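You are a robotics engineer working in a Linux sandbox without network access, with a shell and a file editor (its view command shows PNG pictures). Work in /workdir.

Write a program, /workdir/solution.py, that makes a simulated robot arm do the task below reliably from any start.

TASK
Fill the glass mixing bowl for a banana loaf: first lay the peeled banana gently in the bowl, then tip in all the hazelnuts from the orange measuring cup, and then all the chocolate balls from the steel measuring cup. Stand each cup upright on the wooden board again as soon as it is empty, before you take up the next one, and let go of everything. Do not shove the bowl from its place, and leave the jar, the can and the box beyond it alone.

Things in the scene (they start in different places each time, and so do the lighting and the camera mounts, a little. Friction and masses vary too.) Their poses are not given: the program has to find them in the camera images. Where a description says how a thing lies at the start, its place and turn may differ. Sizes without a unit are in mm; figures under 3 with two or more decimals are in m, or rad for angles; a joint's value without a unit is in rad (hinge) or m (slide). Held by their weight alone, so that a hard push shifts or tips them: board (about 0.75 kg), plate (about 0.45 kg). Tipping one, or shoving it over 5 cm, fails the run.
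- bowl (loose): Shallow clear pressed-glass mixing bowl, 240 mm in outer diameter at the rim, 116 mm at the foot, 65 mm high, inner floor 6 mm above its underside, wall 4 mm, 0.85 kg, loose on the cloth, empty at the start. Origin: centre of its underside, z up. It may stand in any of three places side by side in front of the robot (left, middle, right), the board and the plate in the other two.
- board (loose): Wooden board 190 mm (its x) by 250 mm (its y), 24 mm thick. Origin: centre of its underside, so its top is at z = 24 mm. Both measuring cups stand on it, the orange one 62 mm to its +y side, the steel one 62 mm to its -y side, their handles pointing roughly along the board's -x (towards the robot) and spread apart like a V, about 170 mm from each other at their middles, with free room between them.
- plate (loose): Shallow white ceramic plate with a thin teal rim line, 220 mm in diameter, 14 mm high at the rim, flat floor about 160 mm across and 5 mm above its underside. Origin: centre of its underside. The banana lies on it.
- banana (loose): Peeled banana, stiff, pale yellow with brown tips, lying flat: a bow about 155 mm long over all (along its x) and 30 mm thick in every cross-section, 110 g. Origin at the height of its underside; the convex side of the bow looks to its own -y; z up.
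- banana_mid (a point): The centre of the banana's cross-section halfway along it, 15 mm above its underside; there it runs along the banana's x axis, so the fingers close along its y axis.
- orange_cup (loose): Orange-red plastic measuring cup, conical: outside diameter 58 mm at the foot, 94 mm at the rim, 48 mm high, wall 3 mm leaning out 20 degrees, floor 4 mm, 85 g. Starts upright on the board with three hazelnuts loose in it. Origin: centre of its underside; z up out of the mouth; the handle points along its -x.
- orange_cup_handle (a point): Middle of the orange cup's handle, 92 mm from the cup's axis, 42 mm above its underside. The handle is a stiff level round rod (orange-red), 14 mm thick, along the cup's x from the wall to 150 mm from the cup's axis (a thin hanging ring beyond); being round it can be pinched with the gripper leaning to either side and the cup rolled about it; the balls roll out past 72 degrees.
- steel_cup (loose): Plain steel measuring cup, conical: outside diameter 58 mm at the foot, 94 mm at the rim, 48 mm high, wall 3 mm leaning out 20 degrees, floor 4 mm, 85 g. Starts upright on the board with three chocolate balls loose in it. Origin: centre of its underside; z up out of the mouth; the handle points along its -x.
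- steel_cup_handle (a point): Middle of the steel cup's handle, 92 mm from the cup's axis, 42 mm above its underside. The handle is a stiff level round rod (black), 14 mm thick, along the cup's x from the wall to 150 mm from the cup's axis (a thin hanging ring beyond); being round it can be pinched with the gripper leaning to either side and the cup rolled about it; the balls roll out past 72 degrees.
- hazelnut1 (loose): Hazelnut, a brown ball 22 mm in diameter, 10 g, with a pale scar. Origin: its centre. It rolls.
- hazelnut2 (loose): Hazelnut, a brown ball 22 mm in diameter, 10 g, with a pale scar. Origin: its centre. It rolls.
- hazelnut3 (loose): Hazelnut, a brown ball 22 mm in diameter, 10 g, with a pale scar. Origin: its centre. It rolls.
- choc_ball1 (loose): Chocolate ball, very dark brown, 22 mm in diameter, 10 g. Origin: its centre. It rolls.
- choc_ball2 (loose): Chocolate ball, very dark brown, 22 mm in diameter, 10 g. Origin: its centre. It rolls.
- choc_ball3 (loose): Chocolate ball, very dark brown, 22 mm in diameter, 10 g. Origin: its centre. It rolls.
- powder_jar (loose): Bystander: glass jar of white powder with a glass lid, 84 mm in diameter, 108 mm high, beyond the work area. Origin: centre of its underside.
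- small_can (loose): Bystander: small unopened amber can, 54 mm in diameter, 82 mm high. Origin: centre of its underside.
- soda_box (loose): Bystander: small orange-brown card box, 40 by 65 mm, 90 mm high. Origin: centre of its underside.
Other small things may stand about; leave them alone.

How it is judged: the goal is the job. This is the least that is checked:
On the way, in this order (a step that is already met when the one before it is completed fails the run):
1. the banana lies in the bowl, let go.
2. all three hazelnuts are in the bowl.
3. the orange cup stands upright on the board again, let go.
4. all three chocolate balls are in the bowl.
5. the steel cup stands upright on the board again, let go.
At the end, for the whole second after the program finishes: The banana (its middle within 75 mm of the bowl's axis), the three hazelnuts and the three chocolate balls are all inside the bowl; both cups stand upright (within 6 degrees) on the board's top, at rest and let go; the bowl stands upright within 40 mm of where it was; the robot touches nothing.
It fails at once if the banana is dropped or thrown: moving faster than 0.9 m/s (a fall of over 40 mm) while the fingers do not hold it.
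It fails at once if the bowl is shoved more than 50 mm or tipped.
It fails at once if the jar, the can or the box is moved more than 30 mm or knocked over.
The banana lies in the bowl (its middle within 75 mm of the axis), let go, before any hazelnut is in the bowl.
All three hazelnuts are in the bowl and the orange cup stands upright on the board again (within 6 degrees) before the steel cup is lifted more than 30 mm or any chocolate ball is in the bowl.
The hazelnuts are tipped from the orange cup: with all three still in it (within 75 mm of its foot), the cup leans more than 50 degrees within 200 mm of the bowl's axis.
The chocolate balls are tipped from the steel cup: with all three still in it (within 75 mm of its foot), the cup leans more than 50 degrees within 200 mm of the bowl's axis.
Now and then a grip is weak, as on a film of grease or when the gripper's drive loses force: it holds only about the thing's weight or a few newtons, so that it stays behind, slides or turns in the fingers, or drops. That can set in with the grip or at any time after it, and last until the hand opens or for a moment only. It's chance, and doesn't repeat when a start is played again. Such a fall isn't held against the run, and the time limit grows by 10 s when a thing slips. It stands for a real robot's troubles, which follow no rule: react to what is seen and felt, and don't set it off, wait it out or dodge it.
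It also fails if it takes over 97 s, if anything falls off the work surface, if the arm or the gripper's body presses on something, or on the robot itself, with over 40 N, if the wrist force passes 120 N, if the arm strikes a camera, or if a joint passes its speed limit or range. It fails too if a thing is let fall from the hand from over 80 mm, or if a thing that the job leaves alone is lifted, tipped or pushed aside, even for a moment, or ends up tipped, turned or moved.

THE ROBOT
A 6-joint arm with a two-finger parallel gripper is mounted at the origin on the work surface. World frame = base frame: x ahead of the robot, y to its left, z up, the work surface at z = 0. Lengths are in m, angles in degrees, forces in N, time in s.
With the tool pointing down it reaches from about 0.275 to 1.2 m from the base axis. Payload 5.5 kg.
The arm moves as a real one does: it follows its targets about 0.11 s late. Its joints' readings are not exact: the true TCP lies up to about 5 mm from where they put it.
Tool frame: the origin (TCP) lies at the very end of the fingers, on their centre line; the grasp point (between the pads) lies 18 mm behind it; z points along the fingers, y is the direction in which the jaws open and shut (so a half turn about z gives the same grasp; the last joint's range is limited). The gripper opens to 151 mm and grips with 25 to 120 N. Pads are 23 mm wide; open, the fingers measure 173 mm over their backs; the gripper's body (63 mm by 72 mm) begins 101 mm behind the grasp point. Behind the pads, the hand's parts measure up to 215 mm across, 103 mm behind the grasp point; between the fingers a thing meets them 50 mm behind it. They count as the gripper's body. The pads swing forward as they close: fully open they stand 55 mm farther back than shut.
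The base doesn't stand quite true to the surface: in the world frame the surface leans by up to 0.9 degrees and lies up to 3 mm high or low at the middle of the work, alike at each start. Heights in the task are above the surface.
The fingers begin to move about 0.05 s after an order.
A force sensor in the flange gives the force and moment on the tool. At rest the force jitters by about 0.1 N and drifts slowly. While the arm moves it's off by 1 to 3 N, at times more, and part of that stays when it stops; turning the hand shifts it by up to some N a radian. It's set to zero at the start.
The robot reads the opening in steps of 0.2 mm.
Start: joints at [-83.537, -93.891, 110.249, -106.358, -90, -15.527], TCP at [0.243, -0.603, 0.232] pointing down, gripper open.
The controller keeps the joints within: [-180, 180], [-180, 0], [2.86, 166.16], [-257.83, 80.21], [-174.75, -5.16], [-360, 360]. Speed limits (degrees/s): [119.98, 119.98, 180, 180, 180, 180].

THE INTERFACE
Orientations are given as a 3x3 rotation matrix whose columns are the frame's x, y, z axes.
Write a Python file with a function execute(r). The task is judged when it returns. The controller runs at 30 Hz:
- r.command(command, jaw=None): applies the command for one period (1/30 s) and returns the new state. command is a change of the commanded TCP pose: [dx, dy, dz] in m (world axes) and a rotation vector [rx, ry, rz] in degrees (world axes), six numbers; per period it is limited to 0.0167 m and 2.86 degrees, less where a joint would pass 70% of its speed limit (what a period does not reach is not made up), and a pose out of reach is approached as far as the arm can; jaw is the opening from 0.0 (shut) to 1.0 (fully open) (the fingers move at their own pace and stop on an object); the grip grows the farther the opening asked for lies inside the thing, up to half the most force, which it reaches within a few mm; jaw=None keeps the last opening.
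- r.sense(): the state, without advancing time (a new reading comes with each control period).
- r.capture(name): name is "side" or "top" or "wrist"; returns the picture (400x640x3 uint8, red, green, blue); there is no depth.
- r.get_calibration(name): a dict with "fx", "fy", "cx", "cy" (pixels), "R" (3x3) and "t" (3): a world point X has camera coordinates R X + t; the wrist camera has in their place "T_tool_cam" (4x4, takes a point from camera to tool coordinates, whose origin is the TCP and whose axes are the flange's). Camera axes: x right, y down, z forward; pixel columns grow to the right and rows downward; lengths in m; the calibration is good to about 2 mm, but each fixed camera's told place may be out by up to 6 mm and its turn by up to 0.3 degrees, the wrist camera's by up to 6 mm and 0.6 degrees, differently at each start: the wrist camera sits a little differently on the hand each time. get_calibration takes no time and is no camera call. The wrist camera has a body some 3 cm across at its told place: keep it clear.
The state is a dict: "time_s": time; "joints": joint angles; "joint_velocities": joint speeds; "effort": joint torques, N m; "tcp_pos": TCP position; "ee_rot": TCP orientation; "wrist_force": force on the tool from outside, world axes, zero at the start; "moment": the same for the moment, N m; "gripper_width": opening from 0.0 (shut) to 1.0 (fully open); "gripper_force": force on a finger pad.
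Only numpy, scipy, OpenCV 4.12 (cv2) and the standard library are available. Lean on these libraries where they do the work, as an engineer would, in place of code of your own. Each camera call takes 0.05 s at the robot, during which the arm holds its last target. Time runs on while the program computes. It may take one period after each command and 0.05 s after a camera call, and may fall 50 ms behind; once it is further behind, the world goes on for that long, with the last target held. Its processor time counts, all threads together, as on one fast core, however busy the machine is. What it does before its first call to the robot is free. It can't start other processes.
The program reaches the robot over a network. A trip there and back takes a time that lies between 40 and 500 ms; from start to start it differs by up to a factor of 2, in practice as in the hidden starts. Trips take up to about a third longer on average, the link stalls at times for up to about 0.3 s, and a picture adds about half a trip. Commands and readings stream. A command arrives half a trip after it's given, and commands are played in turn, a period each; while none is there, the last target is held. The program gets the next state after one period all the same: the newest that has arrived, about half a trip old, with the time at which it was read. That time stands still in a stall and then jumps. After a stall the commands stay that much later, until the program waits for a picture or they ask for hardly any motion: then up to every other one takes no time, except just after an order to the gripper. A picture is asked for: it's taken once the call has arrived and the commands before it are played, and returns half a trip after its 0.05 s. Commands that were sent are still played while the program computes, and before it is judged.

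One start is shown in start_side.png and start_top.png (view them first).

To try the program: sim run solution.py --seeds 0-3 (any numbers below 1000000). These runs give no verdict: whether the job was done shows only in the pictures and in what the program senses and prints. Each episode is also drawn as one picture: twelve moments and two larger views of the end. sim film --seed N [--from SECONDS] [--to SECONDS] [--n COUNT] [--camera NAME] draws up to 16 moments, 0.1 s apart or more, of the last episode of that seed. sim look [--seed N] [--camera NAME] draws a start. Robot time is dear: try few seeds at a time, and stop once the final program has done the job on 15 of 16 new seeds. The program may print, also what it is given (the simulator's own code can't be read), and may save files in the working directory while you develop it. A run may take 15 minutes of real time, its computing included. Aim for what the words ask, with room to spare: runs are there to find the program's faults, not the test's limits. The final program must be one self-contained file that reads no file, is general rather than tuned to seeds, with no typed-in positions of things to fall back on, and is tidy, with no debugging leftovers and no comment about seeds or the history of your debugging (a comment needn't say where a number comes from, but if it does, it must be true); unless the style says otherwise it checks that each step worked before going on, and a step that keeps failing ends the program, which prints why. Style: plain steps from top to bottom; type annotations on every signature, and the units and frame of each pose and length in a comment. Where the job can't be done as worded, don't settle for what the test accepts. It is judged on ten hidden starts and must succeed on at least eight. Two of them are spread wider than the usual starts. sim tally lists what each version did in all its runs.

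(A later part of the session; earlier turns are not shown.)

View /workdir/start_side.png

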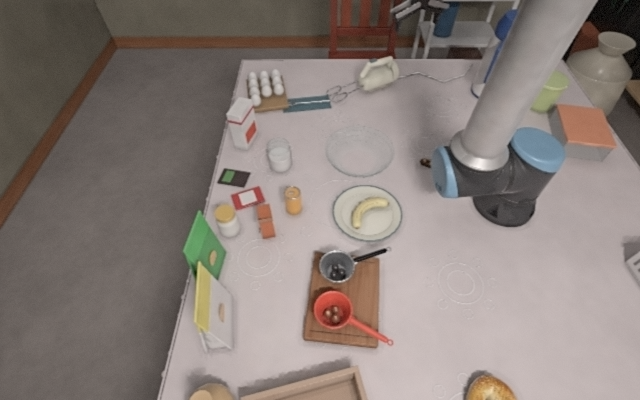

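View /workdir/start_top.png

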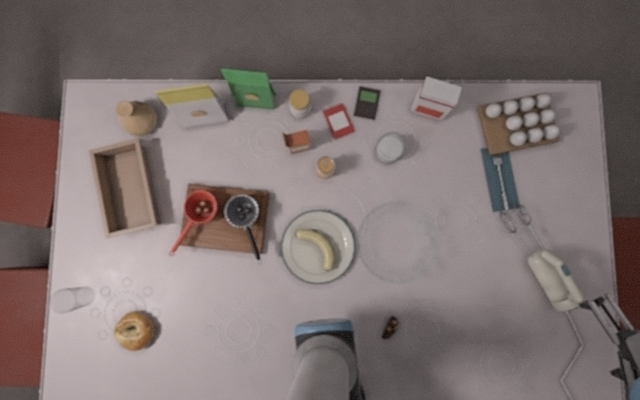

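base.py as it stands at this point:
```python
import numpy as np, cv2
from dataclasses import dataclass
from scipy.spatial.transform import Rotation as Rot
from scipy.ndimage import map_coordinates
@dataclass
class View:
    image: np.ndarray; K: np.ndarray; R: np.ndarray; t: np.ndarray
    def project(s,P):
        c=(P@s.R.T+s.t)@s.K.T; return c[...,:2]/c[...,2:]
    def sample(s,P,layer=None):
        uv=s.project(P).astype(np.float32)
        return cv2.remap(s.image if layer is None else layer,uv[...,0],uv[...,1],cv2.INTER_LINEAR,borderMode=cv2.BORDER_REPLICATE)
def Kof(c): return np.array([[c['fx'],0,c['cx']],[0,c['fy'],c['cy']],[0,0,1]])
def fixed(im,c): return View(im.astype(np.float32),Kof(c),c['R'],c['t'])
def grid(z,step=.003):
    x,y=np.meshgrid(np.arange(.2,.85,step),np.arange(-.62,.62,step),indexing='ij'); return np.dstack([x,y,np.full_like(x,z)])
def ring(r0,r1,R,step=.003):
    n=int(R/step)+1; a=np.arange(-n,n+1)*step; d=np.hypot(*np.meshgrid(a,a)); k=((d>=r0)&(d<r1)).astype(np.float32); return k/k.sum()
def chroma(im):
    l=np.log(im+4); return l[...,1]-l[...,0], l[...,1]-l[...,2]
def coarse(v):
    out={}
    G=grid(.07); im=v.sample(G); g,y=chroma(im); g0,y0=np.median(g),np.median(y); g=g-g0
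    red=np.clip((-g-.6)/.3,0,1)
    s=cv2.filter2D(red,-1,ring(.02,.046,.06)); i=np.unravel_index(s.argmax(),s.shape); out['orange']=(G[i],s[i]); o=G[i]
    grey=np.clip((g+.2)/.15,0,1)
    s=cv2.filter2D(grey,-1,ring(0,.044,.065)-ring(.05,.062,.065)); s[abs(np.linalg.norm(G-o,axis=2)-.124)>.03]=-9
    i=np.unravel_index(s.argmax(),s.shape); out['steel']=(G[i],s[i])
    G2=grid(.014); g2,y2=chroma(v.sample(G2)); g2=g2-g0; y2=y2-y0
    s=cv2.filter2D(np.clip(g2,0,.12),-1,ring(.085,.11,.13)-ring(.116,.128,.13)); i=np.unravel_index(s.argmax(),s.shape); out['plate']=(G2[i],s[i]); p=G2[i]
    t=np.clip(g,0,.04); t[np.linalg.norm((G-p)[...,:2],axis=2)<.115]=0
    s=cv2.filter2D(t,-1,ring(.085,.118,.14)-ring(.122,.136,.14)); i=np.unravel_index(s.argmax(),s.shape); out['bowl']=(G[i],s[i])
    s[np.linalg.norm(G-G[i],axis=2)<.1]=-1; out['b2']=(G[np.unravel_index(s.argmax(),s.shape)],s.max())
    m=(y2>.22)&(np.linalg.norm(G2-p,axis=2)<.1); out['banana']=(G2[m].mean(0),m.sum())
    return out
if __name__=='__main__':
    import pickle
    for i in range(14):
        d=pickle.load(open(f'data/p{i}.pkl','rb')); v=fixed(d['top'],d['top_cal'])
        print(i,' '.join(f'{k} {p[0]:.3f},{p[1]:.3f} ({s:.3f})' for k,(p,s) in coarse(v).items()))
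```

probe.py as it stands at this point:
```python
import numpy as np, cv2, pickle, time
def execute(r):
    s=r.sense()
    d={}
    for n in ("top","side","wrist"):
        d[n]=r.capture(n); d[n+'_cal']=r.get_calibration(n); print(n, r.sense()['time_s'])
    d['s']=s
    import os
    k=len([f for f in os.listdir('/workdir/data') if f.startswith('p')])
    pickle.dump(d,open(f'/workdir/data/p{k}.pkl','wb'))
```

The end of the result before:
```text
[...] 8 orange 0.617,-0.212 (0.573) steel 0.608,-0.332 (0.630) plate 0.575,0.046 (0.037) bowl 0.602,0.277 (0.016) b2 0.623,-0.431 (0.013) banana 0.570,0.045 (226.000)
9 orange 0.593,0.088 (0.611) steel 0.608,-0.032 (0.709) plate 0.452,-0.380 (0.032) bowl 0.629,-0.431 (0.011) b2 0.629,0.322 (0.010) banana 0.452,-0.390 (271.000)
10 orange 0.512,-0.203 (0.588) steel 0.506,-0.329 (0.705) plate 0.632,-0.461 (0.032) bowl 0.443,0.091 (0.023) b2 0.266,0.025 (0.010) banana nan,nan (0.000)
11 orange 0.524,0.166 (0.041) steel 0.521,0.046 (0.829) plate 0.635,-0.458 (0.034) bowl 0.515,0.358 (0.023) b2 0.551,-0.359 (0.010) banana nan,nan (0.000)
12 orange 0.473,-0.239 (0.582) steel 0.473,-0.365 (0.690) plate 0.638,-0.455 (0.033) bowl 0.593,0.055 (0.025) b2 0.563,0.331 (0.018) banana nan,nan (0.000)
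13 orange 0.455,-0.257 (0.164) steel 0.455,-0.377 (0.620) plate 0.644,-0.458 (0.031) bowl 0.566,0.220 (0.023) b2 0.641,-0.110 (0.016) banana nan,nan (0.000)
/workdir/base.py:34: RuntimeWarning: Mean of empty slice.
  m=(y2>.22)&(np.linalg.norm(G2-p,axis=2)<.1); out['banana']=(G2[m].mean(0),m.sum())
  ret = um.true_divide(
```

```bash
cd /workdir; python3 - <<'E'
import re
s=open('base.py').read()
a=s.index('def coarse'); b=s.index("if __name__")
s=s[:a]+'''def ringscore(f,rin,rout,cap,step=.003,n=36):
    pad=int(rout/step)+2; F=cv2.copyMakeBorder(f,pad,pad,pad,pad,cv2.BORDER_REPLICATE); h,w=f.shape; s=np.zeros_like(f)
    for a in np.arange(n)*2*np.pi/n:
        (i,j),(k,l)=(pad+np.rint(np.outer((rin,rout),(np.cos(a),np.sin(a)))/step)).astype(int)
        s+=np.clip(F[i:i+h,j:j+w]-F[k:k+h,l:l+w],-cap,cap)
    return s/(n*cap)
def best(G,s,out,k):
    i=np.unravel_index(s.argmax(),s.shape); out[k]=(G[i],s[i]); s=s.copy(); s[np.linalg.norm(G-G[i],axis=2)<.06]=-1; out[k+'2']=(G[i]*0,s.max()); return G[i]
def coarse(v):
    out={}
    G=grid(.07); im=cv2.GaussianBlur(v.sample(G),(0,0),1); g,y=chroma(im); g0,y0=np.median(g),np.median(y); g=g-g0
    o=best(G,ringscore(-g,.040,.054,.4),out,'orange')
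    s=ringscore(g,.040,.054,.2); s[abs(np.linalg.norm(G-o,axis=2)-.124)>.03]=-9; best(G,s,out,'steel')
    G2=grid(.014); g2,y2=chroma(cv2.GaussianBlur(v.sample(G2),(0,0),1)); g2=g2-g0; y2=y2-y0
    p=best(G2,ringscore(g2,.106,.119,.08),out,'plate')
    s=ringscore(g,.113,.127,.025); s[np.linalg.norm((G-p)[...,:2],axis=2)<.15]=-1
    best(G,s,out,'bowl')
    m=(y2>.22)&(np.linalg.norm(G2-p,axis=2)<.1); out['banana']=(G2[m].mean(0),m.sum())
    return out
'''+s[b:].replace("f'{k} {p[0]:.3f},{p[1]:.3f} ({s:.3f})'","f'/{s:.2f}' if k[-1]=='2' else f'{k} {p[0]:.3f},{p[1]:.3f} ({s:.2f})'")
open('base.py','w').write(s)
E
time python3 base.py
```

```text
0 orange 0.590,0.373 (0.72) /0.44 steel 0.593,0.259 (0.90) /0.43 plate 0.449,0.046 (0.40) /0.36 bowl 0.536,-0.308 (0.54) /0.46 banana 0.472,0.053 (133.00)
1 orange 0.560,0.025 (0.75) /0.44 steel 0.572,-0.101 (0.86) /0.34 plate 0.617,0.256 (0.36) /0.34 bowl 0.473,-0.380 (0.52) /0.42 banana 0.613,0.251 (176.00)
2 orange 0.488,0.283 (0.75) /0.46 steel 0.488,0.169 (0.70) /0.38 plate 0.491,-0.038 (0.39) /0.33 bowl 0.407,-0.353 (0.42) /0.41 banana 0.496,-0.043 (175.00)
3 orange 0.605,0.157 (0.80) /0.48 steel 0.593,0.046 (0.72) /0.41 plate 0.413,-0.179 (0.39) /0.35 bowl 0.614,0.364 (0.75) /0.45 banana 0.416,-0.177 (220.00)
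4 orange 0.491,-0.269 (0.84) /0.41 steel 0.491,-0.386 (0.56) /0.33 plate 0.665,-0.452 (0.34) /0.34 bowl 0.479,0.031 (0.60) /0.58 banana 0.752,-0.500 (1.00)
5 orange 0.548,0.160 (0.78) /0.41 steel 0.545,0.046 (0.89) /0.35 plate 0.476,-0.248 (0.40) /0.34 bowl 0.572,0.376 (0.70) /0.44 banana 0.481,-0.254 (218.00)
6 orange 0.614,-0.227 (0.60) /0.36 steel 0.617,-0.344 (0.52) /0.29 plate 0.677,-0.398 (0.40) /0.38 bowl 0.572,0.016 (0.64) /0.48 banana nan,nan (0.00)
7 orange 0.614,-0.044 (0.82) /0.45 steel 0.620,-0.158 (0.80) /0.40 plate 0.599,0.199 (0.40) /0.35 bowl 0.707,-0.149 (0.43) /0.43 banana 0.596,0.191 (188.00)
8 orange 0.623,-0.224 (0.83) /0.42 steel 0.608,-0.335 (0.73) /0.36 plate 0.575,0.046 (0.45) /0.38 bowl 0.623,-0.422 (0.60) /0.55 banana 0.569,0.045 (207.00)
9 orange 0.587,0.079 (0.80) /0.39 steel 0.608,-0.032 (0.84) /0.33 plate 0.686,-0.044 (0.42) /0.39 bowl 0.443,-0.350 (0.50) /0.43 banana 0.638,0.037 (24.00)
10 orange 0.512,-0.212 (0.83) /0.49 steel 0.503,-0.329 (0.76) /0.34 plate 0.632,-0.584 (0.35) /0.35 bowl 0.443,0.079 (0.50) /0.45 banana nan,nan (0.00)
11 orange 0.530,0.166 (0.59) /0.39 steel 0.521,0.046 (0.78) /0.36 plate 0.518,0.373 (0.39) /0.34 bowl 0.677,-0.611 (0.41) /0.41 banana nan,nan (0.00)
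12 orange 0.464,-0.251 (0.79) /0.44 steel 0.470,-0.368 (0.81) /0.33 plate 0.641,-0.449 (0.41) /0.39 bowl 0.566,0.334 (0.72) /0.61 banana nan,nan (0.00)
13 orange 0.452,-0.263 (0.67) /0.36 steel 0.452,-0.380 (0.72) /0.30 plate 0.635,-0.452 (0.36) /0.33 bowl 0.644,-0.110 (0.64) /0.47 banana nan,nan (0.00)
/workdir/base.py:38: RuntimeWarning: Mean of empty slice.
  m=(y2>.22)&(np.linalg.norm(G2-p,axis=2)<.1); out['banana']=(G2[m].mean(0),m.sum())
numpy/_core/_methods.py:136: RuntimeWarning: invalid value encountered in divide
  ret = um.true_divide(

real	0m0.728s
user	0m1.239s
sys	0m0.079s
```

```bash
cd /workdir; python3 - <<'E'
from base import *
import pickle
np.set_printoptions(precision=2,suppress=True,linewidth=200)
for i,p,z in ((0,(.449,.046),.014),(0,(.536,-.308),.065),(3,(.614,.364),.065),(0,(.593,.259),.072),(0,(.59,.376),.072)):
    d=pickle.load(open(f'data/p{i}.pkl','rb')); v=fixed(d['top'],d['top_cal'])
    a=np.linspace(0,6.28,90)[:,None]; r=np.arange(.08,.15,.004) if z<.07 else np.arange(0,.07,.004)
    im=v.sample(np.dstack([p[0]+r*np.cos(a),p[1]+r*np.sin(a),z+0*a*r])); g,y=chroma(im)
    print((r*1000).round()); print(np.median(g,0)*100); print(np.median(y,0)*100); print(np.median(im[...,1],0).round());print()
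ims=[]
for i in (0,6,11,13):
    d=pickle.load(open(f'data/p{i}.pkl','rb')); v=fixed(d['top'],d['top_cal'])
    ims.append(v.sample(grid(.05,.0015))[::-1,::-1,::-1])
cv2.imwrite('w.png',np.vstack([np.hstack(ims[:2]),np.hstack(ims[2:])]))
E
```

View /workdir/w.png

```text
[ 80.  84.  88.  92.  96. 100. 104. 108. 112. 116. 120. 124. 128. 132. 136. 140. 144. 148.]
[-2.24 -2.16 -2.15 -2.01 -1.8  -1.37 -1.01 -1.21 -2.53 -3.87 -4.85 -5.33 -5.45 -5.47 -5.54 -5.53 -5.55 -5.62]
[ 3.34  3.29  3.2   3.1   2.95  2.47  1.66  0.67 -0.48 -0.97 -0.95 -0.9  -0.88 -0.88 -0.9  -0.85 -0.94 -0.95]
[158. 158. 164. 166. 167. 167. 155. 123. 119. 140. 148. 151. 154. 156. 157. 157. 156. 156.]

[ 80.  84.  88.  92.  96. 100. 104. 108. 112. 116. 120. 124. 128. 132. 136. 140. 144. 148.]
[-4.53 -4.45 -4.39 -4.5  -4.16 -4.15 -4.03 -4.06 -4.09 -4.37 -4.69 -5.18 -5.57 -5.77 -5.82 -5.83 -5.82 -5.84]
[-0.72 -0.69 -0.76 -0.75 -0.72 -0.71 -0.7  -0.7  -0.72 -0.72 -0.79 -0.87 -0.91 -0.91 -0.96 -1.   -0.99 -0.98]
[146. 146. 145. 145. 145. 144. 144. 143. 140. 143. 146. 147. 148. 148. 147. 148. 148. 148.]

[ 80.  84.  88.  92.  96. 100. 104. 108. 112. 116. 120. 124. 128. 132. 136. 140. 144. 148.]
[-4.26 -4.19 -4.11 -4.11 -4.09 -4.07 -4.03 -3.66 -3.7  -4.06 -4.67 -5.32 -5.9  -6.18 -6.27 -6.22 -6.27 -6.26]
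[-0.59 -0.59 -0.58 -0.58 -0.59 -0.59 -0.57 -0.59 -0.56 -0.46 -0.43 -0.43 -0.34 -0.32 -0.27 -0.16 -0.04 -0.03]
[165. 165. 163. 163. 162. 162. 160. 158. 156. 154. 157. 160. 160. 159. 159. 158. 158. 157.]

[ 0.  4.  8. 12. 16. 20. 24. 28. 32. 36. 40. 44. 48. 52. 56. 60. 64. 68.]
[ -9.3   -6.77  -5.96  -4.4   -3.86  -3.61  -2.54  -1.98  -1.9   -2.47  -3.69  -5.51 -10.13 -19.84 -27.8  -28.66 -28.85 -27.93]
[-2.8  -1.33 -1.78 -1.81 -2.53 -3.57 -4.   -3.87 -3.61 -3.01 -1.87 -0.02  3.18 10.56 17.56 19.79 20.6  19.95]
[ 27.  40.  47.  54.  50.  47.  46.  49.  53.  56.  78. 110. 109.  85.  66.  72.  80.  86.]

[ 0.  4.  8. 12. 16. 20. 24. 28. 32. 36. 40. 44. 48. 52. 56. 60. 64. 68.]
[-49.39 -50.48 -41.7  -39.02 -52.4  -83.52 -96.82 -97.65 -82.53 -77.93 -70.98 -60.82 -57.51 -44.17 -36.1  -31.23 -27.18 -24.84]
[24.27 23.08 18.58 15.16 17.9  22.97 21.9  17.69 12.61 12.01 12.55 15.85 16.35 17.85 18.26 16.86 14.99 10.37]
[ 49.  49.  65.  75.  57.  36.  29.  33.  46.  66.  77.  58.  57.  90.  99. 101. 104. 109.]

[ WARN:0@0.212] global loadsave.cpp:1063 imwrite_ Unsupported depth image for selected encoder is fallbacked to CV_8U.
```

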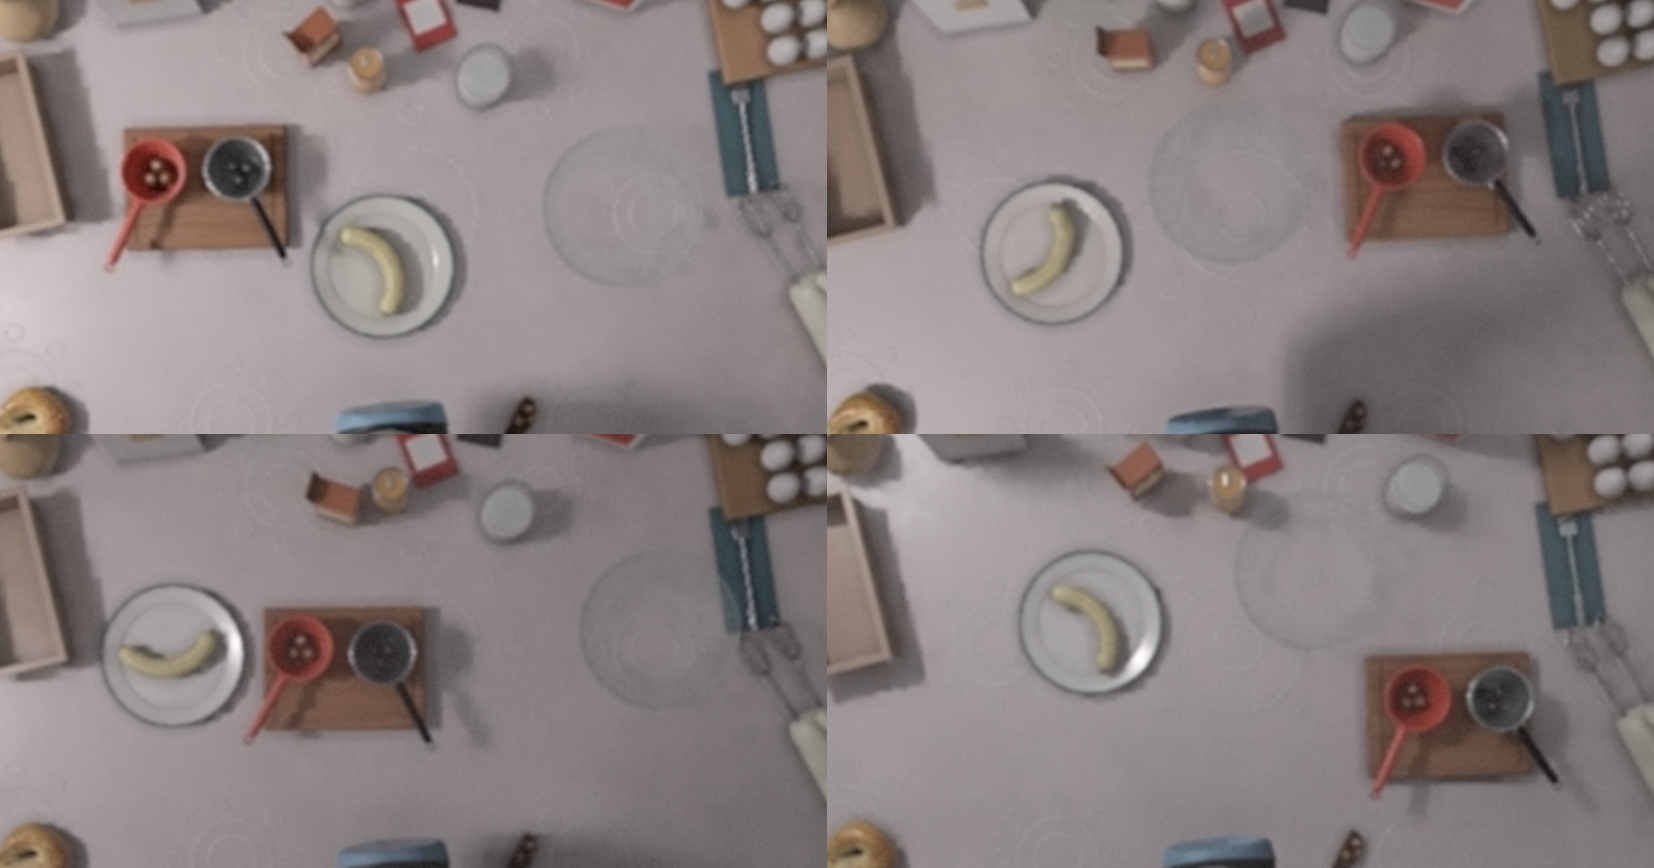

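```bash
cd /workdir; python3 - <<'E'
s=open('base.py').read()
s=s.replace("p=best(G2,ringscore(g2,.106,.119,.08),out,'plate')","L=np.log(v.sample(G2)[...,0]+4); p=best(G2,(ringscore(g2,.104,.122,.02)+ringscore(L,.099,.109,.12))/2,out,'plate')")
s=s.replace("s=ringscore(g,.113,.127,.025);","gs=chroma(cv2.GaussianBlur(side.sample(G),(0,0),1))[0]; s=(ringscore(g,.111,.129,.007)+ringscore(gs,.111,.129,.007))/2;").replace("def coarse(v)","def coarse(v,side)").replace("coarse(v).items","coarse(v,fixed(d['side'],d['side_cal'])).items")
s=s.replace("s[np.linalg.norm((G-p)[...,:2],axis=2)<.15]=-1","s[np.linalg.norm((G-p)[...,:2],axis=2)<.2]=-1;s[np.linalg.norm((G-o)[...,:2],axis=2)<.15]=-1;s[np.linalg.norm((G-out['steel'][0])[...,:2],axis=2)<.15]=-1")
s=s.replace("ringscore(-g,.040,.054,.4)","ringscore(np.clip(-g,.2,.8),.038,.060,.3)")
open('base.py','w').write(s)
E
time python3 base.py
```

```text
0 orange 0.593,0.388 (0.92) /0.34 steel 0.593,0.259 (0.90) /0.37 plate 0.449,0.046 (1.00) /0.40 bowl 0.533,-0.299 (0.71) /0.50 banana 0.472,0.053 (133.00)
1 orange 0.557,0.022 (0.92) /0.40 steel 0.572,-0.101 (0.86) /0.34 plate 0.617,0.253 (1.00) /0.44 bowl 0.479,-0.374 (0.73) /0.58 banana 0.613,0.251 (176.00)
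2 orange 0.503,0.295 (0.94) /0.40 steel 0.488,0.169 (0.70) /0.38 plate 0.491,-0.038 (1.00) /0.41 bowl 0.410,-0.344 (0.83) /0.54 banana 0.496,-0.043 (175.00)
3 orange 0.602,0.169 (0.96) /0.42 steel 0.593,0.046 (0.72) /0.45 plate 0.413,-0.179 (1.00) /0.36 bowl 0.611,0.370 (1.00) /0.54 banana 0.416,-0.177 (220.00)
4 orange 0.485,-0.263 (1.00) /0.32 steel 0.491,-0.386 (0.56) /0.33 plate 0.482,0.388 (1.00) /0.37 bowl 0.479,0.040 (1.00) /0.46 banana 0.490,0.385 (196.00)
5 orange 0.545,0.157 (0.95) /0.32 steel 0.545,0.046 (0.89) /0.35 plate 0.476,-0.248 (1.00) /0.39 bowl 0.569,0.382 (1.00) /0.51 banana 0.481,-0.254 (218.00)
6 orange 0.611,-0.224 (0.94) /0.28 steel 0.617,-0.344 (0.52) /0.29 plate 0.470,0.292 (0.98) /0.37 bowl 0.572,0.025 (0.98) /0.54 banana nan,nan (0.00)
7 orange 0.614,-0.035 (0.99) /0.37 steel 0.620,-0.158 (0.80) /0.40 plate 0.596,0.202 (1.00) /0.35 bowl 0.620,-0.335 (0.62) /0.54 banana 0.596,0.191 (188.00)
8 orange 0.617,-0.218 (0.99) /0.35 steel 0.608,-0.335 (0.73) /0.35 plate 0.575,0.046 (1.00) /0.41 bowl 0.599,0.286 (0.98) /0.53 banana 0.569,0.045 (207.00)
9 orange 0.590,0.088 (0.98) /0.32 steel 0.608,-0.032 (0.84) /0.33 plate 0.452,-0.380 (1.00) /0.38 bowl 0.632,0.331 (0.94) /0.47 banana 0.452,-0.390 (241.00)
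10 orange 0.512,-0.209 (0.99) /0.44 steel 0.503,-0.329 (0.76) /0.34 plate 0.449,0.097 (0.99) /0.36 bowl 0.584,0.295 (0.88) /0.60 banana 0.453,0.096 (154.00)
11 orange 0.527,0.166 (0.93) /0.34 steel 0.521,0.046 (0.78) /0.36 plate 0.518,0.370 (1.00) /0.35 bowl 0.563,-0.365 (0.56) /0.52 banana nan,nan (0.00)
12 orange 0.470,-0.245 (0.98) /0.37 steel 0.470,-0.368 (0.81) /0.33 plate 0.599,0.052 (1.00) /0.38 bowl 0.563,0.334 (1.00) /0.49 banana 0.596,0.046 (95.00)
13 orange 0.455,-0.260 (0.99) /0.27 steel 0.452,-0.380 (0.72) /0.30 plate 0.569,0.229 (1.00) /0.37 bowl 0.641,-0.101 (1.00) /0.54 banana nan,nan (0.00)
/workdir/base.py:38: RuntimeWarning: Mean of empty slice.
  m=(y2>.22)&(np.linalg.norm(G2-p,axis=2)<.1); out['banana']=(G2[m].mean(0),m.sum())
numpy/_core/_methods.py:136: RuntimeWarning: invalid value encountered in divide
  ret = um.true_divide(

real	0m0.800s
user	0m1.353s
sys	0m0.056s
```

```bash
cd /workdir; cat > arm.py <<'E'
DT=1/30
class Arm:
    def __init__(s,r):
        s.r=r; s.state=r.sense(); s.p=np.array(s.state['tcp_pos']); s.R=Rot.from_matrix(s.state['ee_rot'])
    def step(s,p,R,jaw=None):
        s.state=s.r.command(np.r_[p-s.p,(R*s.R.inv()).as_rotvec(degrees=True)],jaw); s.p,s.R=p,R
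    def wait(s,t,jaw=None):
        for _ in range(round(t/DT)): s.step(s.p,s.R,jaw)
    def move(s,p,R=None,v=.4,w=70,jaw=None):
        R=s.R if R is None else R; p0,R0=s.p,s.R; p=np.array(p); rv=(R*R0.inv()).as_rotvec()
        d=np.linalg.norm(p-p0); n=int(max(1.57*d/v,1.57*np.degrees(np.linalg.norm(rv))/w,np.sqrt(4.93*d/1.5),.2)/DT)+1
        for u in (1-np.cos(np.pi*np.arange(1,n+1)/n))/2: s.step(p0+(p-p0)*u,Rot.from_rotvec(rv*u)*R0,jaw)
def down(yaw,lean=0): return Rot.from_euler('ZX',[yaw,180+lean],degrees=True)
E
cat > rec.py <<'E'

class _Rec:
    def __init__(s,r): s.r=r; s.log=[]; s.pics=[]
    def sense(s): return s.r.sense()
    def get_calibration(s,n): return s.r.get_calibration(n)
    def command(s,c,jaw=None):
        st=s.r.command(c,jaw); s.log.append((st,np.array(c),jaw)); return st
    def capture(s,n):
        im=s.r.capture(n); s.pics.append((n,im,s.r.get_calibration(n),s.r.sense())); return im
_execute=execute
def execute(r):
    import pickle,os
    q=_Rec(r)
    try: _execute(q)
    finally:
        k=len([f for f in os.listdir('/workdir/data') if f.startswith('r')])
        pickle.dump((q.log,q.pics),open(f'/workdir/data/r{k}.pkl','wb')); print('record',k)
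E
cat > ex1.py <<'E'
def touch(a,name):
    a.wait(.4); f0=a.state['wrist_force'].copy()
    for i in range(120):
        a.step(a.p-[0,0,.0003],a.R)
        if a.state['wrist_force'][2]-f0[2]>3: break
    z=a.state['tcp_pos'].copy(); a.wait(.3); print(name,z,a.state['tcp_pos'],a.p,a.state['wrist_force']-f0)
def execute(r):
    t=fixed(r.capture('top'),r.get_calibration('top')); s=fixed(r.capture('side'),r.get_calibration('side')); r.capture('wrist')
    c={k:v[0] for k,v in coarse(t,s).items()}; print(c)
    a=Arm(r)
    def look(p,z,R=down(0)):
        a.move([p[0],p[1],z],R); a.wait(.3); r.capture('wrist')
    look(c['plate']-[.02,0,0],.2)
    look(c['bowl']-[.02,0,0],.25)
    m=(c['orange']+c['steel'])/2
    look(m-[.07,0,0],.2); look(m-[.07,0,0],.14)
    a.wait(1,0); r.capture('wrist')
    a.move([m[0]-.08,m[1],.04]); touch(a,'board'); a.move([m[0]-.08,m[1],.15])
    b=c['bowl']; a.move([b[0],b[1],.15]); a.move([b[0],b[1],.02]); touch(a,'bowl'); r.capture('wrist'); r.capture('side'); a.move([b[0],b[1],.15])
    for y in (.3,-.25):
        a.move([.33,y,.15]); a.move([.33,y,.015]); touch(a,'table'); a.move([.33,y,.15])
    a.wait(.7,.35); r.capture('wrist'); r.capture('side')
E
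(sed '/^if __name__/,$d' base.py; cat arm.py ex1.py rec.py) > dev.py; time sim run dev.py --seeds 0-1
```

```text
seed 0: ran (36.38 s, 0.06 s of it while the program computed)
  peaks (forces smoothed over 0.04 s; joint_speed as a share of its limit): {'wrist_N': 117.54, 'joint_speed': 0.61}
  printed:
    {'orange': array([0.593, 0.388, 0.07 ]), 'orange2': array([0., 0., 0.]), 'steel': array([0.593, 0.259, 0.07 ]), 'steel2': array([0., 0., 0.]), 'plate': array([0.449, 0.046, 0.014]), 'plate2': array([0., 0., 0.]), 'bowl': array([ 0.533, -0.299,  0.07 ]), 'bowl2': array([ 0., -0.,  0.]), 'banana': array([0.47153383, 0.05265414, 0.014     ])}
    board [0.51307712 0.32353621 0.02418084] [0.5143923  0.32398607 0.02398209] [0.513  0.3235 0.0223] [-10.20257098  -2.49902716  33.363782  ]
    bowl [ 0.53304368 -0.29910704  0.00460881] [ 0.53431367 -0.30031606  0.00438294] [ 0.533  -0.299   0.0026] [-4.18567429  4.6329515  30.8823374 ]
    table [0.3300385  0.30004236 0.0015119 ] [0.33022143 0.30019118 0.00127607] [ 3.3e-01  3.0e-01 -3.0e-04] [-36.81254238 -13.88194561  76.86950267]
    table [ 3.30006249e-01 -2.50093622e-01  3.13456896e-04] [ 3.30130433e-01 -2.50675025e-01 -6.83218717e-05] [ 0.33   -0.25   -0.0018] [-30.52332904  45.29179269 106.43445459]
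    record 1
seed 1: ran (36.37 s, 0.06 s of it while the program computed)
  peaks (forces smoothed over 0.04 s; joint_speed as a share of its limit): {'wrist_N': 105.75, 'joint_speed': 0.61}
  printed:
    {'orange': array([0.557, 0.022, 0.07 ]), 'orange2': array([0., 0., 0.]), 'steel': array([ 0.572, -0.101,  0.07 ]), 'steel2': array([ 0., -0.,  0.]), 'plate': array([0.617, 0.253, 0.014]), 'plate2': array([0., 0., 0.]), 'bowl': array([ 0.479, -0.374,  0.07 ]), 'bowl2': array([ 0., -0.,  0.]), 'banana': array([0.61282386, 0.25139773, 0.014     ])}
    board [ 0.48456384 -0.03957575  0.02355019] [ 0.48607927 -0.04026646  0.02334741] [ 0.4845 -0.0395  0.0217] [-9.37523609  3.35356704 35.63008874]
    bowl [ 0.47899586 -0.37400249  0.00494497] [ 0.47994423 -0.37527532  0.00469731] [ 0.479  -0.374   0.0032] [-2.92682938  4.3793145  25.40856769]
    table [0.33004778 0.30003863 0.00150984] [0.33032411 0.30025561 0.00122687] [ 3.3e-01  3.0e-01 -3.0e-04] [-46.21668204 -18.5797317   93.60129858]
    table [ 3.30018888e-01 -2.50090062e-01  3.15439770e-04] [ 3.30120399e-01 -2.50588499e-01 -1.45201615e-05] [ 0.33   -0.25   -0.0015] [-26.93557285  38.68527918  89.30397589]
    record 0
seed 0 drawn, picture: /workdir/pics/film_16_0.png
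seed 1 drawn, picture: /workdir/pics/film_16_1.png
2 run

real	0m30.208s
user	0m0.018s
sys	0m0.004s
```

```bash
cd /workdir; cat > show.py <<'E'
import sys,pickle,cv2,numpy as np
log,pics=pickle.load(open(f'data/r{sys.argv[1]}.pkl','rb'))
idx=[int(a) for a in sys.argv[2:]] or range(len(pics))
ims=[]
for i in idx:
    im=pics[i][1][...,::-1].copy(); cv2.putText(im,f"{i} t={pics[i][3]['time_s']:.1f}",(5,20),0,.6,(0,255,255),2); ims.append(im)
n=3 if len(ims)<=12 else 4
while len(ims)%n: ims.append(ims[0]*0)
m=np.vstack([np.hstack(ims[i:i+n]) for i in range(0,len(ims),n)])
if n==4: m=cv2.resize(m,None,fx=.75,fy=.75,interpolation=cv2.INTER_AREA)
cv2.imwrite('w.png',m)
E
python3 show.py 1 3 4 5 6 7 8 9 10 11; python3 - <<'E'
import pickle,numpy as np
np.set_printoptions(precision=3,suppress=True,linewidth=200)
log,pics=pickle.load(open('data/r1.pkl','rb'))
p=np.array([0.24338479, -0.60272682,  0.23200744])
for i,(s,c,j) in enumerate(log[:420]):
    p=p+c[:3]
    if i%4==0: print(i,round(s['time_s'],2),(s['tcp_pos']-p)*1000,s['wrist_force'],s['moment'],round(s['gripper_width']*151,1),s['gripper_force'],j)
for q in pics: print(q[0],q[3]['time_s'],q[3]['tcp_pos']*1000)
E
```

View /workdir/w.png

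```text
0 0.58 [-0.067 -0.254  0.018] [-0.06   0.044 -0.174] [-0.014 -0.003  0.009] 150.9 0.0 None
4 0.72 [-1.718 -6.131  0.309] [-0.167 -0.383  0.005] [-0.057  0.02   0.001] 150.9 0.0 None
8 0.85 [ -4.847 -16.916   0.819] [-0.174 -1.438  0.19 ] [-0.15   0.032 -0.001] 150.9 0.0 None
12 0.98 [ -8.004 -27.938   1.345] [-0.997 -1.282 -0.662] [-0.146  0.051 -0.005] 150.9 0.0 None
16 1.12 [-10.938 -38.278   1.874] [-1.502 -0.274 -0.099] [-0.132  0.064 -0.016] 150.9 0.0 None
20 1.25 [-13.577 -47.665   2.383] [-1.587 -0.769  0.062] [-0.133  0.071 -0.003] 150.9 0.0 None
24 1.38 [-15.869 -55.883   2.837] [-1.099  0.901  0.109] [-0.095  0.081  0.   ] 150.9 0.0 None
28 1.52 [-17.755 -62.719   3.22 ] [-1.813  0.577 -0.286] [-0.095  0.105  0.011] 150.9 0.0 None
32 1.65 [-19.186 -68.014   3.523] [-2.695  0.484  0.97 ] [-0.074  0.119  0.017] 150.9 0.0 None
36 1.78 [-20.132 -71.631   3.719] [-5.741  0.276 -0.575] [-0.037  0.141  0.022] 150.9 0.0 None
40 1.92 [-20.579 -73.497   3.804] [-3.278 -0.588  0.53 ] [-0.038  0.167  0.012] 150.9 0.0 None
44 2.05 [-20.522 -73.564   3.784] [-3.533 -0.486  0.243] [-0.048  0.177  0.019] 150.9 0.0 None
48 2.18 [-19.975 -71.832   3.665] [-7.174 -0.647 -0.674] [-0.01   0.186  0.027] 150.9 0.0 None
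52 2.32 [-18.955 -68.364   3.494] [-7.234  0.322  1.646] [-0.008  0.22   0.048] 150.9 0.0 None
56 2.45 [-17.506 -63.195   3.198] [-7.396 -0.527 -0.534] [-0.021  0.214  0.045] 150.9 0.0 None
60 2.58 [-15.678 -56.443   2.812] [-8.035 -1.835  0.111] [-0.007  0.221  0.045] 150.9 0.0 None
64 2.72 [-13.45  -48.304   2.434] [-7.682 -0.512 -1.468] [0.008 0.25  0.06 ] 150.9 0.0 None
68 2.85 [-10.89  -38.952   1.97 ] [-8.09  -3.515  0.546] [0.002 0.248 0.06 ] 150.9 0.0 None
72 2.98 [ -8.046 -28.632   1.447] [-8.777 -3.698  0.231] [0.007 0.263 0.079] 150.9 0.0 None
76 3.12 [ -4.981 -17.607   0.885] [-8.503 -2.979 -0.557] [0.018 0.258 0.068] 150.9 0.0 None
80 3.25 [-1.841 -6.403  0.316] [-8.876 -3.426  0.176] [0.008 0.25  0.073] 150.9 0.0 None
84 3.38 [-0.245 -0.732  0.026] [-9.279 -3.684 -0.379] [-0.035  0.282  0.076] 150.9 0.0 None
88 3.52 [-0.019 -0.012  0.031] [-9.666 -3.921 -0.184] [-0.128  0.307  0.08 ] 150.9 0.0 None
92 3.83 [-1.776  7.274 -1.059] [-9.774 -3.884 -0.047] [-0.103  0.309  0.067] 150.9 0.0 None
96 3.97 [-6.167 25.176 -3.715] [-9.889 -2.418 -0.675] [0.116 0.356 0.088] 150.9 0.0 None
100 4.1 [-10.647  43.79   -6.365] [-9.417 -2.827 -0.316] [0.105 0.379 0.076] 150.9 0.0 None
104 4.23 [-14.112  58.645  -8.475] [-9.73  -3.582  0.151] [0.058 0.35  0.072] 150.9 0.0 None
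108 4.37 [-16.35   68.514  -9.852] [-10.534  -2.495  -0.9  ] [0.015 0.341 0.07 ] 150.9 0.0 None
112 4.5 [-17.223  72.567 -10.369] [-9.354 -3.216 -1.048] [-0.074  0.316  0.084] 150.9 0.0 None
116 4.63 [-16.682  70.435 -10.012] [-8.43  -3.361 -0.573] [-0.133  0.309  0.083] 150.9 0.0 None
120 4.77 [-14.772  62.296  -8.826] [-10.534  -5.772   0.382] [-0.207  0.287  0.071] 150.9 0.0 None
124 4.9 [-11.621  48.857  -6.922] [-8.475 -5.438  0.477] [-0.281  0.265  0.088] 150.9 0.0 None
128 5.03 [-7.472 31.288 -4.464] [-8.439 -5.211 -0.467] [-0.345  0.242  0.061] 150.9 0.0 None
132 5.17 [-2.771 11.538 -1.689] [-9.549 -6.534 -0.728] [-0.376  0.24   0.066] 150.9 0.0 None
136 5.3 [-0.325  1.233 -0.2  ] [-8.618 -4.64  -0.422] [-0.3    0.262  0.072] 150.9 0.0 None
140 5.43 [-0.026  0.011 -0.058] [-9.301 -3.526 -0.317] [-0.135  0.291  0.086] 150.9 0.0 None
144 5.76 [-0.064 -4.462  0.361] [-9.238 -3.76  -0.287] [-0.147  0.304  0.081] 150.9 0.0 None
148 5.89 [ -0.232 -15.681   1.256] [-9.253 -5.231  0.217] [-0.275  0.3    0.078] 150.9 0.0 None
152 6.03 [ -0.42  -28.187   2.247] [-9.335 -4.61   0.593] [-0.287  0.317  0.082] 150.9 0.0 None
156 6.16 [ -0.574 -39.8     3.182] [-9.946 -4.875  0.307] [-0.291  0.313  0.086] 150.9 0.0 None
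160 6.29 [ -0.715 -50.206   3.965] [-10.326  -5.961   0.752] [-0.266  0.307  0.079] 150.9 0.0 None
164 6.42 [ -0.747 -59.243   4.779] [-10.309  -4.891  -0.911] [-0.261  0.305  0.075] 150.9 0.0 None
168 6.56 [ -0.778 -66.542   5.38 ] [-11.229  -6.44   -0.375] [-0.245  0.303  0.079] 150.9 0.0 None
172 6.69 [ -0.784 -71.929   5.824] [-6.982 -4.483  0.688] [-0.22   0.278  0.067] 150.9 0.0 None
176 6.83 [ -0.757 -75.274   6.117] [-8.063 -4.941  0.129] [-0.182  0.296  0.074] 150.9 0.0 None
180 6.96 [ -0.746 -76.454   6.202] [-9.876 -4.656  0.48 ] [-0.17   0.31   0.079] 150.9 0.0 None
184 7.09 [ -0.719 -75.465   6.053] [-9.889 -3.514  0.778] [-0.128  0.306  0.085] 150.9 0.0 None
188 7.22 [ -0.69  -72.296   5.873] [-9.084 -3.669 -0.168] [-0.12   0.291  0.057] 150.9 0.0 None
192 7.36 [ -0.661 -67.05    5.469] [-8.797 -3.74   0.668] [-0.076  0.293  0.079] 150.9 0.0 None
196 7.49 [ -0.619 -59.857   4.89 ] [-9.569 -2.938  1.161] [-0.032  0.287  0.075] 150.9 0.0 None
200 7.62 [ -0.564 -50.92    4.162] [-9.868 -3.305 -1.254] [-0.021  0.287  0.084] 150.9 0.0 None
204 7.76 [ -0.481 -40.514   3.306] [-9.691 -2.798  0.637] [-0.001  0.282  0.072] 150.9 0.0 None
208 7.89 [ -0.381 -28.937   2.34 ] [-8.585 -2.55   0.353] [-0.002  0.287  0.072] 150.9 0.0 None
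212 8.03 [ -0.241 -16.526   1.325] [-9.304 -3.044 -0.895] [0.033 0.284 0.073] 150.9 0.0 None
216 8.16 [-0.099 -4.777  0.392] [-9.611 -3.323 -0.217] [0.025 0.28  0.082] 150.9 0.0 None
220 8.29 [-0.046 -0.396 -0.   ] [-9.222 -3.778 -0.092] [-0.077  0.28   0.067] 150.9 0.0 None
224 8.61 [ 0.001 -0.002  0.753] [-9.483 -4.281  0.205] [-0.118  0.279  0.087] 150.9 0.0 None
228 8.74 [ 0.058  0.014 16.744] [-9.295 -4.247  1.19 ] [-0.134  0.303  0.082] 150.9 0.0 None
232 8.88 [ 0.396  0.123 34.31 ] [-9.64  -3.978  0.998] [-0.113  0.303  0.078] 150.9 0.0 None
236 9.01 [ 0.349  0.107 27.982] [-9.141 -4.009  0.983] [-0.14   0.294  0.086] 150.9 0.0 None
240 9.14 [-0.269 -0.086  6.887] [-8.705 -3.832 -1.175] [-0.123  0.268  0.079] 150.9 0.0 None
244 9.28 [-0.369 -0.122  0.136] [-9.312 -3.729  0.195] [-0.126  0.291  0.08 ] 150.9 0.0 None
248 9.63 [ 0.001 -0.003  0.002] [-9.159 -3.793  0.119] [-0.122  0.278  0.07 ] 150.9 0.0 0
252 9.77 [0.005 0.002 0.003] [-9.428 -3.864  0.225] [-0.132  0.285  0.084] 144.7 0.0 0
256 9.9 [ 0.002  0.001 -0.001] [-9.262 -3.814  0.093] [-0.133  0.279  0.068] 127.0 0.0 0
260 10.03 [ 0.005 -0.002  0.006] [-9.159 -3.923  0.073] [-0.125  0.293  0.074] 103.3 0.0 0
264 10.17 [ 0.001 -0.006 -0.004] [-9.396 -3.903  0.04 ] [-0.127  0.279  0.077] 77.9 0.0 0
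268 10.3 [-0.001 -0.001 -0.001] [-9.186 -4.03   0.152] [-0.128  0.284  0.083] 56.7 0.0 0
272 10.43 [ 0.002 -0.002  0.   ] [-9.142 -4.095 -0.007] [-0.133  0.29   0.071] 35.2 0.0 0
276 10.57 [ 0.001 -0.003 -0.002] [-9.323 -4.088  0.095] [-0.126  0.299  0.073] 13.9 0.0 0
280 10.89 [ 1.178  0.    11.677] [-9.188 -4.068  0.678] [-0.124  0.288  0.078] 0.0 0.0 None
284 11.03 [ 4.031  0.152 35.608] [-8.792 -4.497  2.746] [-0.121  0.242  0.083] 0.0 0.0 None
288 11.16 [ 5.223  0.199 45.975] [-10.061  -3.001   0.624] [-0.125  0.259  0.074] -0.0 0.0 None
292 11.29 [ 3.97   0.099 36.564] [-9.957 -4.431  0.132] [-0.104  0.28   0.086] 0.0 0.0 None
296 11.43 [ 0.909 -0.094 11.695] [-9.253 -5.113 -3.358] [-0.127  0.305  0.077] 0.0 0.0 None
300 11.56 [-0.47  -0.185  0.641] [-9.622 -3.97  -0.67 ] [-0.115  0.328  0.073] 0.0 0.0 None
304 11.69 [-0.113 -0.042 -0.072] [-9.41  -3.921  0.437] [-0.116  0.286  0.077] 0.0 0.0 None
308 11.82 [-0.012 -0.011  0.582] [-9.041 -3.852  0.358] [-0.128  0.287  0.078] 0.0 0.0 None
312 11.96 [0.035 0.009 1.609] [-8.816 -3.884  0.228] [-0.112  0.282  0.069] 0.0 0.0 None
316 12.09 [0.016 0.005 1.75 ] [-8.901 -3.786  0.185] [-0.111  0.282  0.074] -0.0 0.0 None
320 12.22 [ 0.003 -0.003  1.746] [-9.379 -3.667  0.218] [-0.128  0.282  0.087] 0.0 0.0 None
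324 12.36 [ 0.001 -0.001  1.745] [-9.228 -3.578  0.048] [-0.113  0.3    0.087] 0.0 0.0 None
328 12.49 [ 0.006 -0.003  1.746] [-9.15  -3.493  0.372] [-0.138  0.268  0.082] 0.0 0.0 None
332 12.62 [ 0.003 -0.003  1.741] [-9.191 -3.749  0.206] [-0.12   0.286  0.066] 0.0 0.0 None
336 12.76 [ 0.001 -0.002  1.746] [-9.244 -3.74   0.383] [-0.111  0.285  0.084] -0.0 0.0 None
340 12.89 [ 0.    -0.004  1.746] [-9.29  -4.004  0.246] [-0.117  0.289  0.085] 0.0 0.0 None
344 13.03 [-0.003 -0.002  1.743] [-9.049 -4.333  0.232] [-0.117  0.275  0.07 ] 0.0 0.0 None
348 13.16 [-0.001 -0.002  1.745] [-9.079 -3.91   0.356] [-0.125  0.277  0.075] 0.0 0.0 None
352 13.29 [-0.007 -0.005  1.738] [-9.333 -4.092 -0.015] [-0.14   0.294  0.075] 0.0 0.0 None
356 13.43 [-0.003 -0.001  1.743] [-9.491 -3.599  0.381] [-0.115  0.305  0.08 ] -0.0 0.0 None
360 13.56 [ 0.006 -0.002  1.749] [-9.568 -3.825  0.211] [-0.119  0.311  0.075] 0.0 0.0 None
364 13.69 [-0.004 -0.002  1.742] [-9.129 -3.747  0.317] [-0.138  0.294  0.072] 0.0 0.0070702017769974645 None
368 13.82 [0.721 0.259 1.752] [-18.068  -6.227  27.991] [-1.039  3.86   0.064] 0.0 13.90686777587689 None
372 13.96 [1.36  0.466 1.697] [-19.705  -6.353  34.034] [-1.148  4.373  0.048] 0.0 16.75390126169077 None
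376 14.09 [ 1.406  0.484 -1.433] [-19.401  -6.366  33.414] [-1.166  4.359  0.042] 0.0 16.633282958791824 None
380 14.22 [  1.109   0.362 -24.161] [-8.483 -3.276 -0.951] [-0.079  0.125  0.085] 0.0 0.0 None
384 14.36 [ -0.579  -0.192 -49.303] [-9.439 -4.191 -2.446] [-0.125  0.293  0.092] -0.0 0.0 None
388 14.49 [ -0.23   -0.083 -55.136] [-9.249 -3.246 -0.714] [-0.125  0.281  0.068] 0.0 0.0 None
392 14.62 [  0.298   0.088 -39.736] [-9.5   -4.409  0.392] [-0.124  0.292  0.072] 0.0 0.0 None
396 14.76 [  0.579   1.32  -12.221] [-9.428 -3.825  2.126] [-0.123  0.292  0.074] 0.0 0.0 None
400 14.89 [ 0.315  9.867 -0.541] [-9.313 -3.538  0.73 ] [-0.022  0.291  0.074] -0.0 0.0 None
404 15.03 [-0.595 22.043  0.092] [-9.639 -3.039 -0.401] [0.042 0.296 0.073] -0.0 0.0 None
408 15.16 [-1.077 34.052  0.016] [-10.037  -2.288  -0.33 ] [0.025 0.287 0.072] -0.0 0.0 None
412 15.29 [-1.379 45.113  0.025] [-9.369 -2.155 -0.476] [0.035 0.295 0.072] -0.0 0.0 None
416 15.43 [-1.63  54.872  0.03 ] [-8.115 -2.745  0.339] [0.011 0.272 0.068] -0.0 0.0 None
top 0.1417 [ 243.386 -602.73   232.009]
side 0.3167 [ 243.382 -602.727  232.007]
wrist 0.4917 [ 243.391 -602.726  232.008]
wrist 3.7 [428.995  46.008 199.997]
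wrist 5.625 [ 512.99  -299.003  249.987]
wrist 8.575 [522.994 323.507 199.991]
wrist 9.5667 [522.992 323.503 139.985]
wrist 10.7583 [522.994 323.502 139.989]
wrist 20.6583 [ 534.326 -300.327    4.386]
side 20.8333 [ 534.332 -300.332    4.387]
wrist 34.85 [ 329.987 -249.993  149.994]
side 35.0333 [ 329.985 -249.99   149.987]
```

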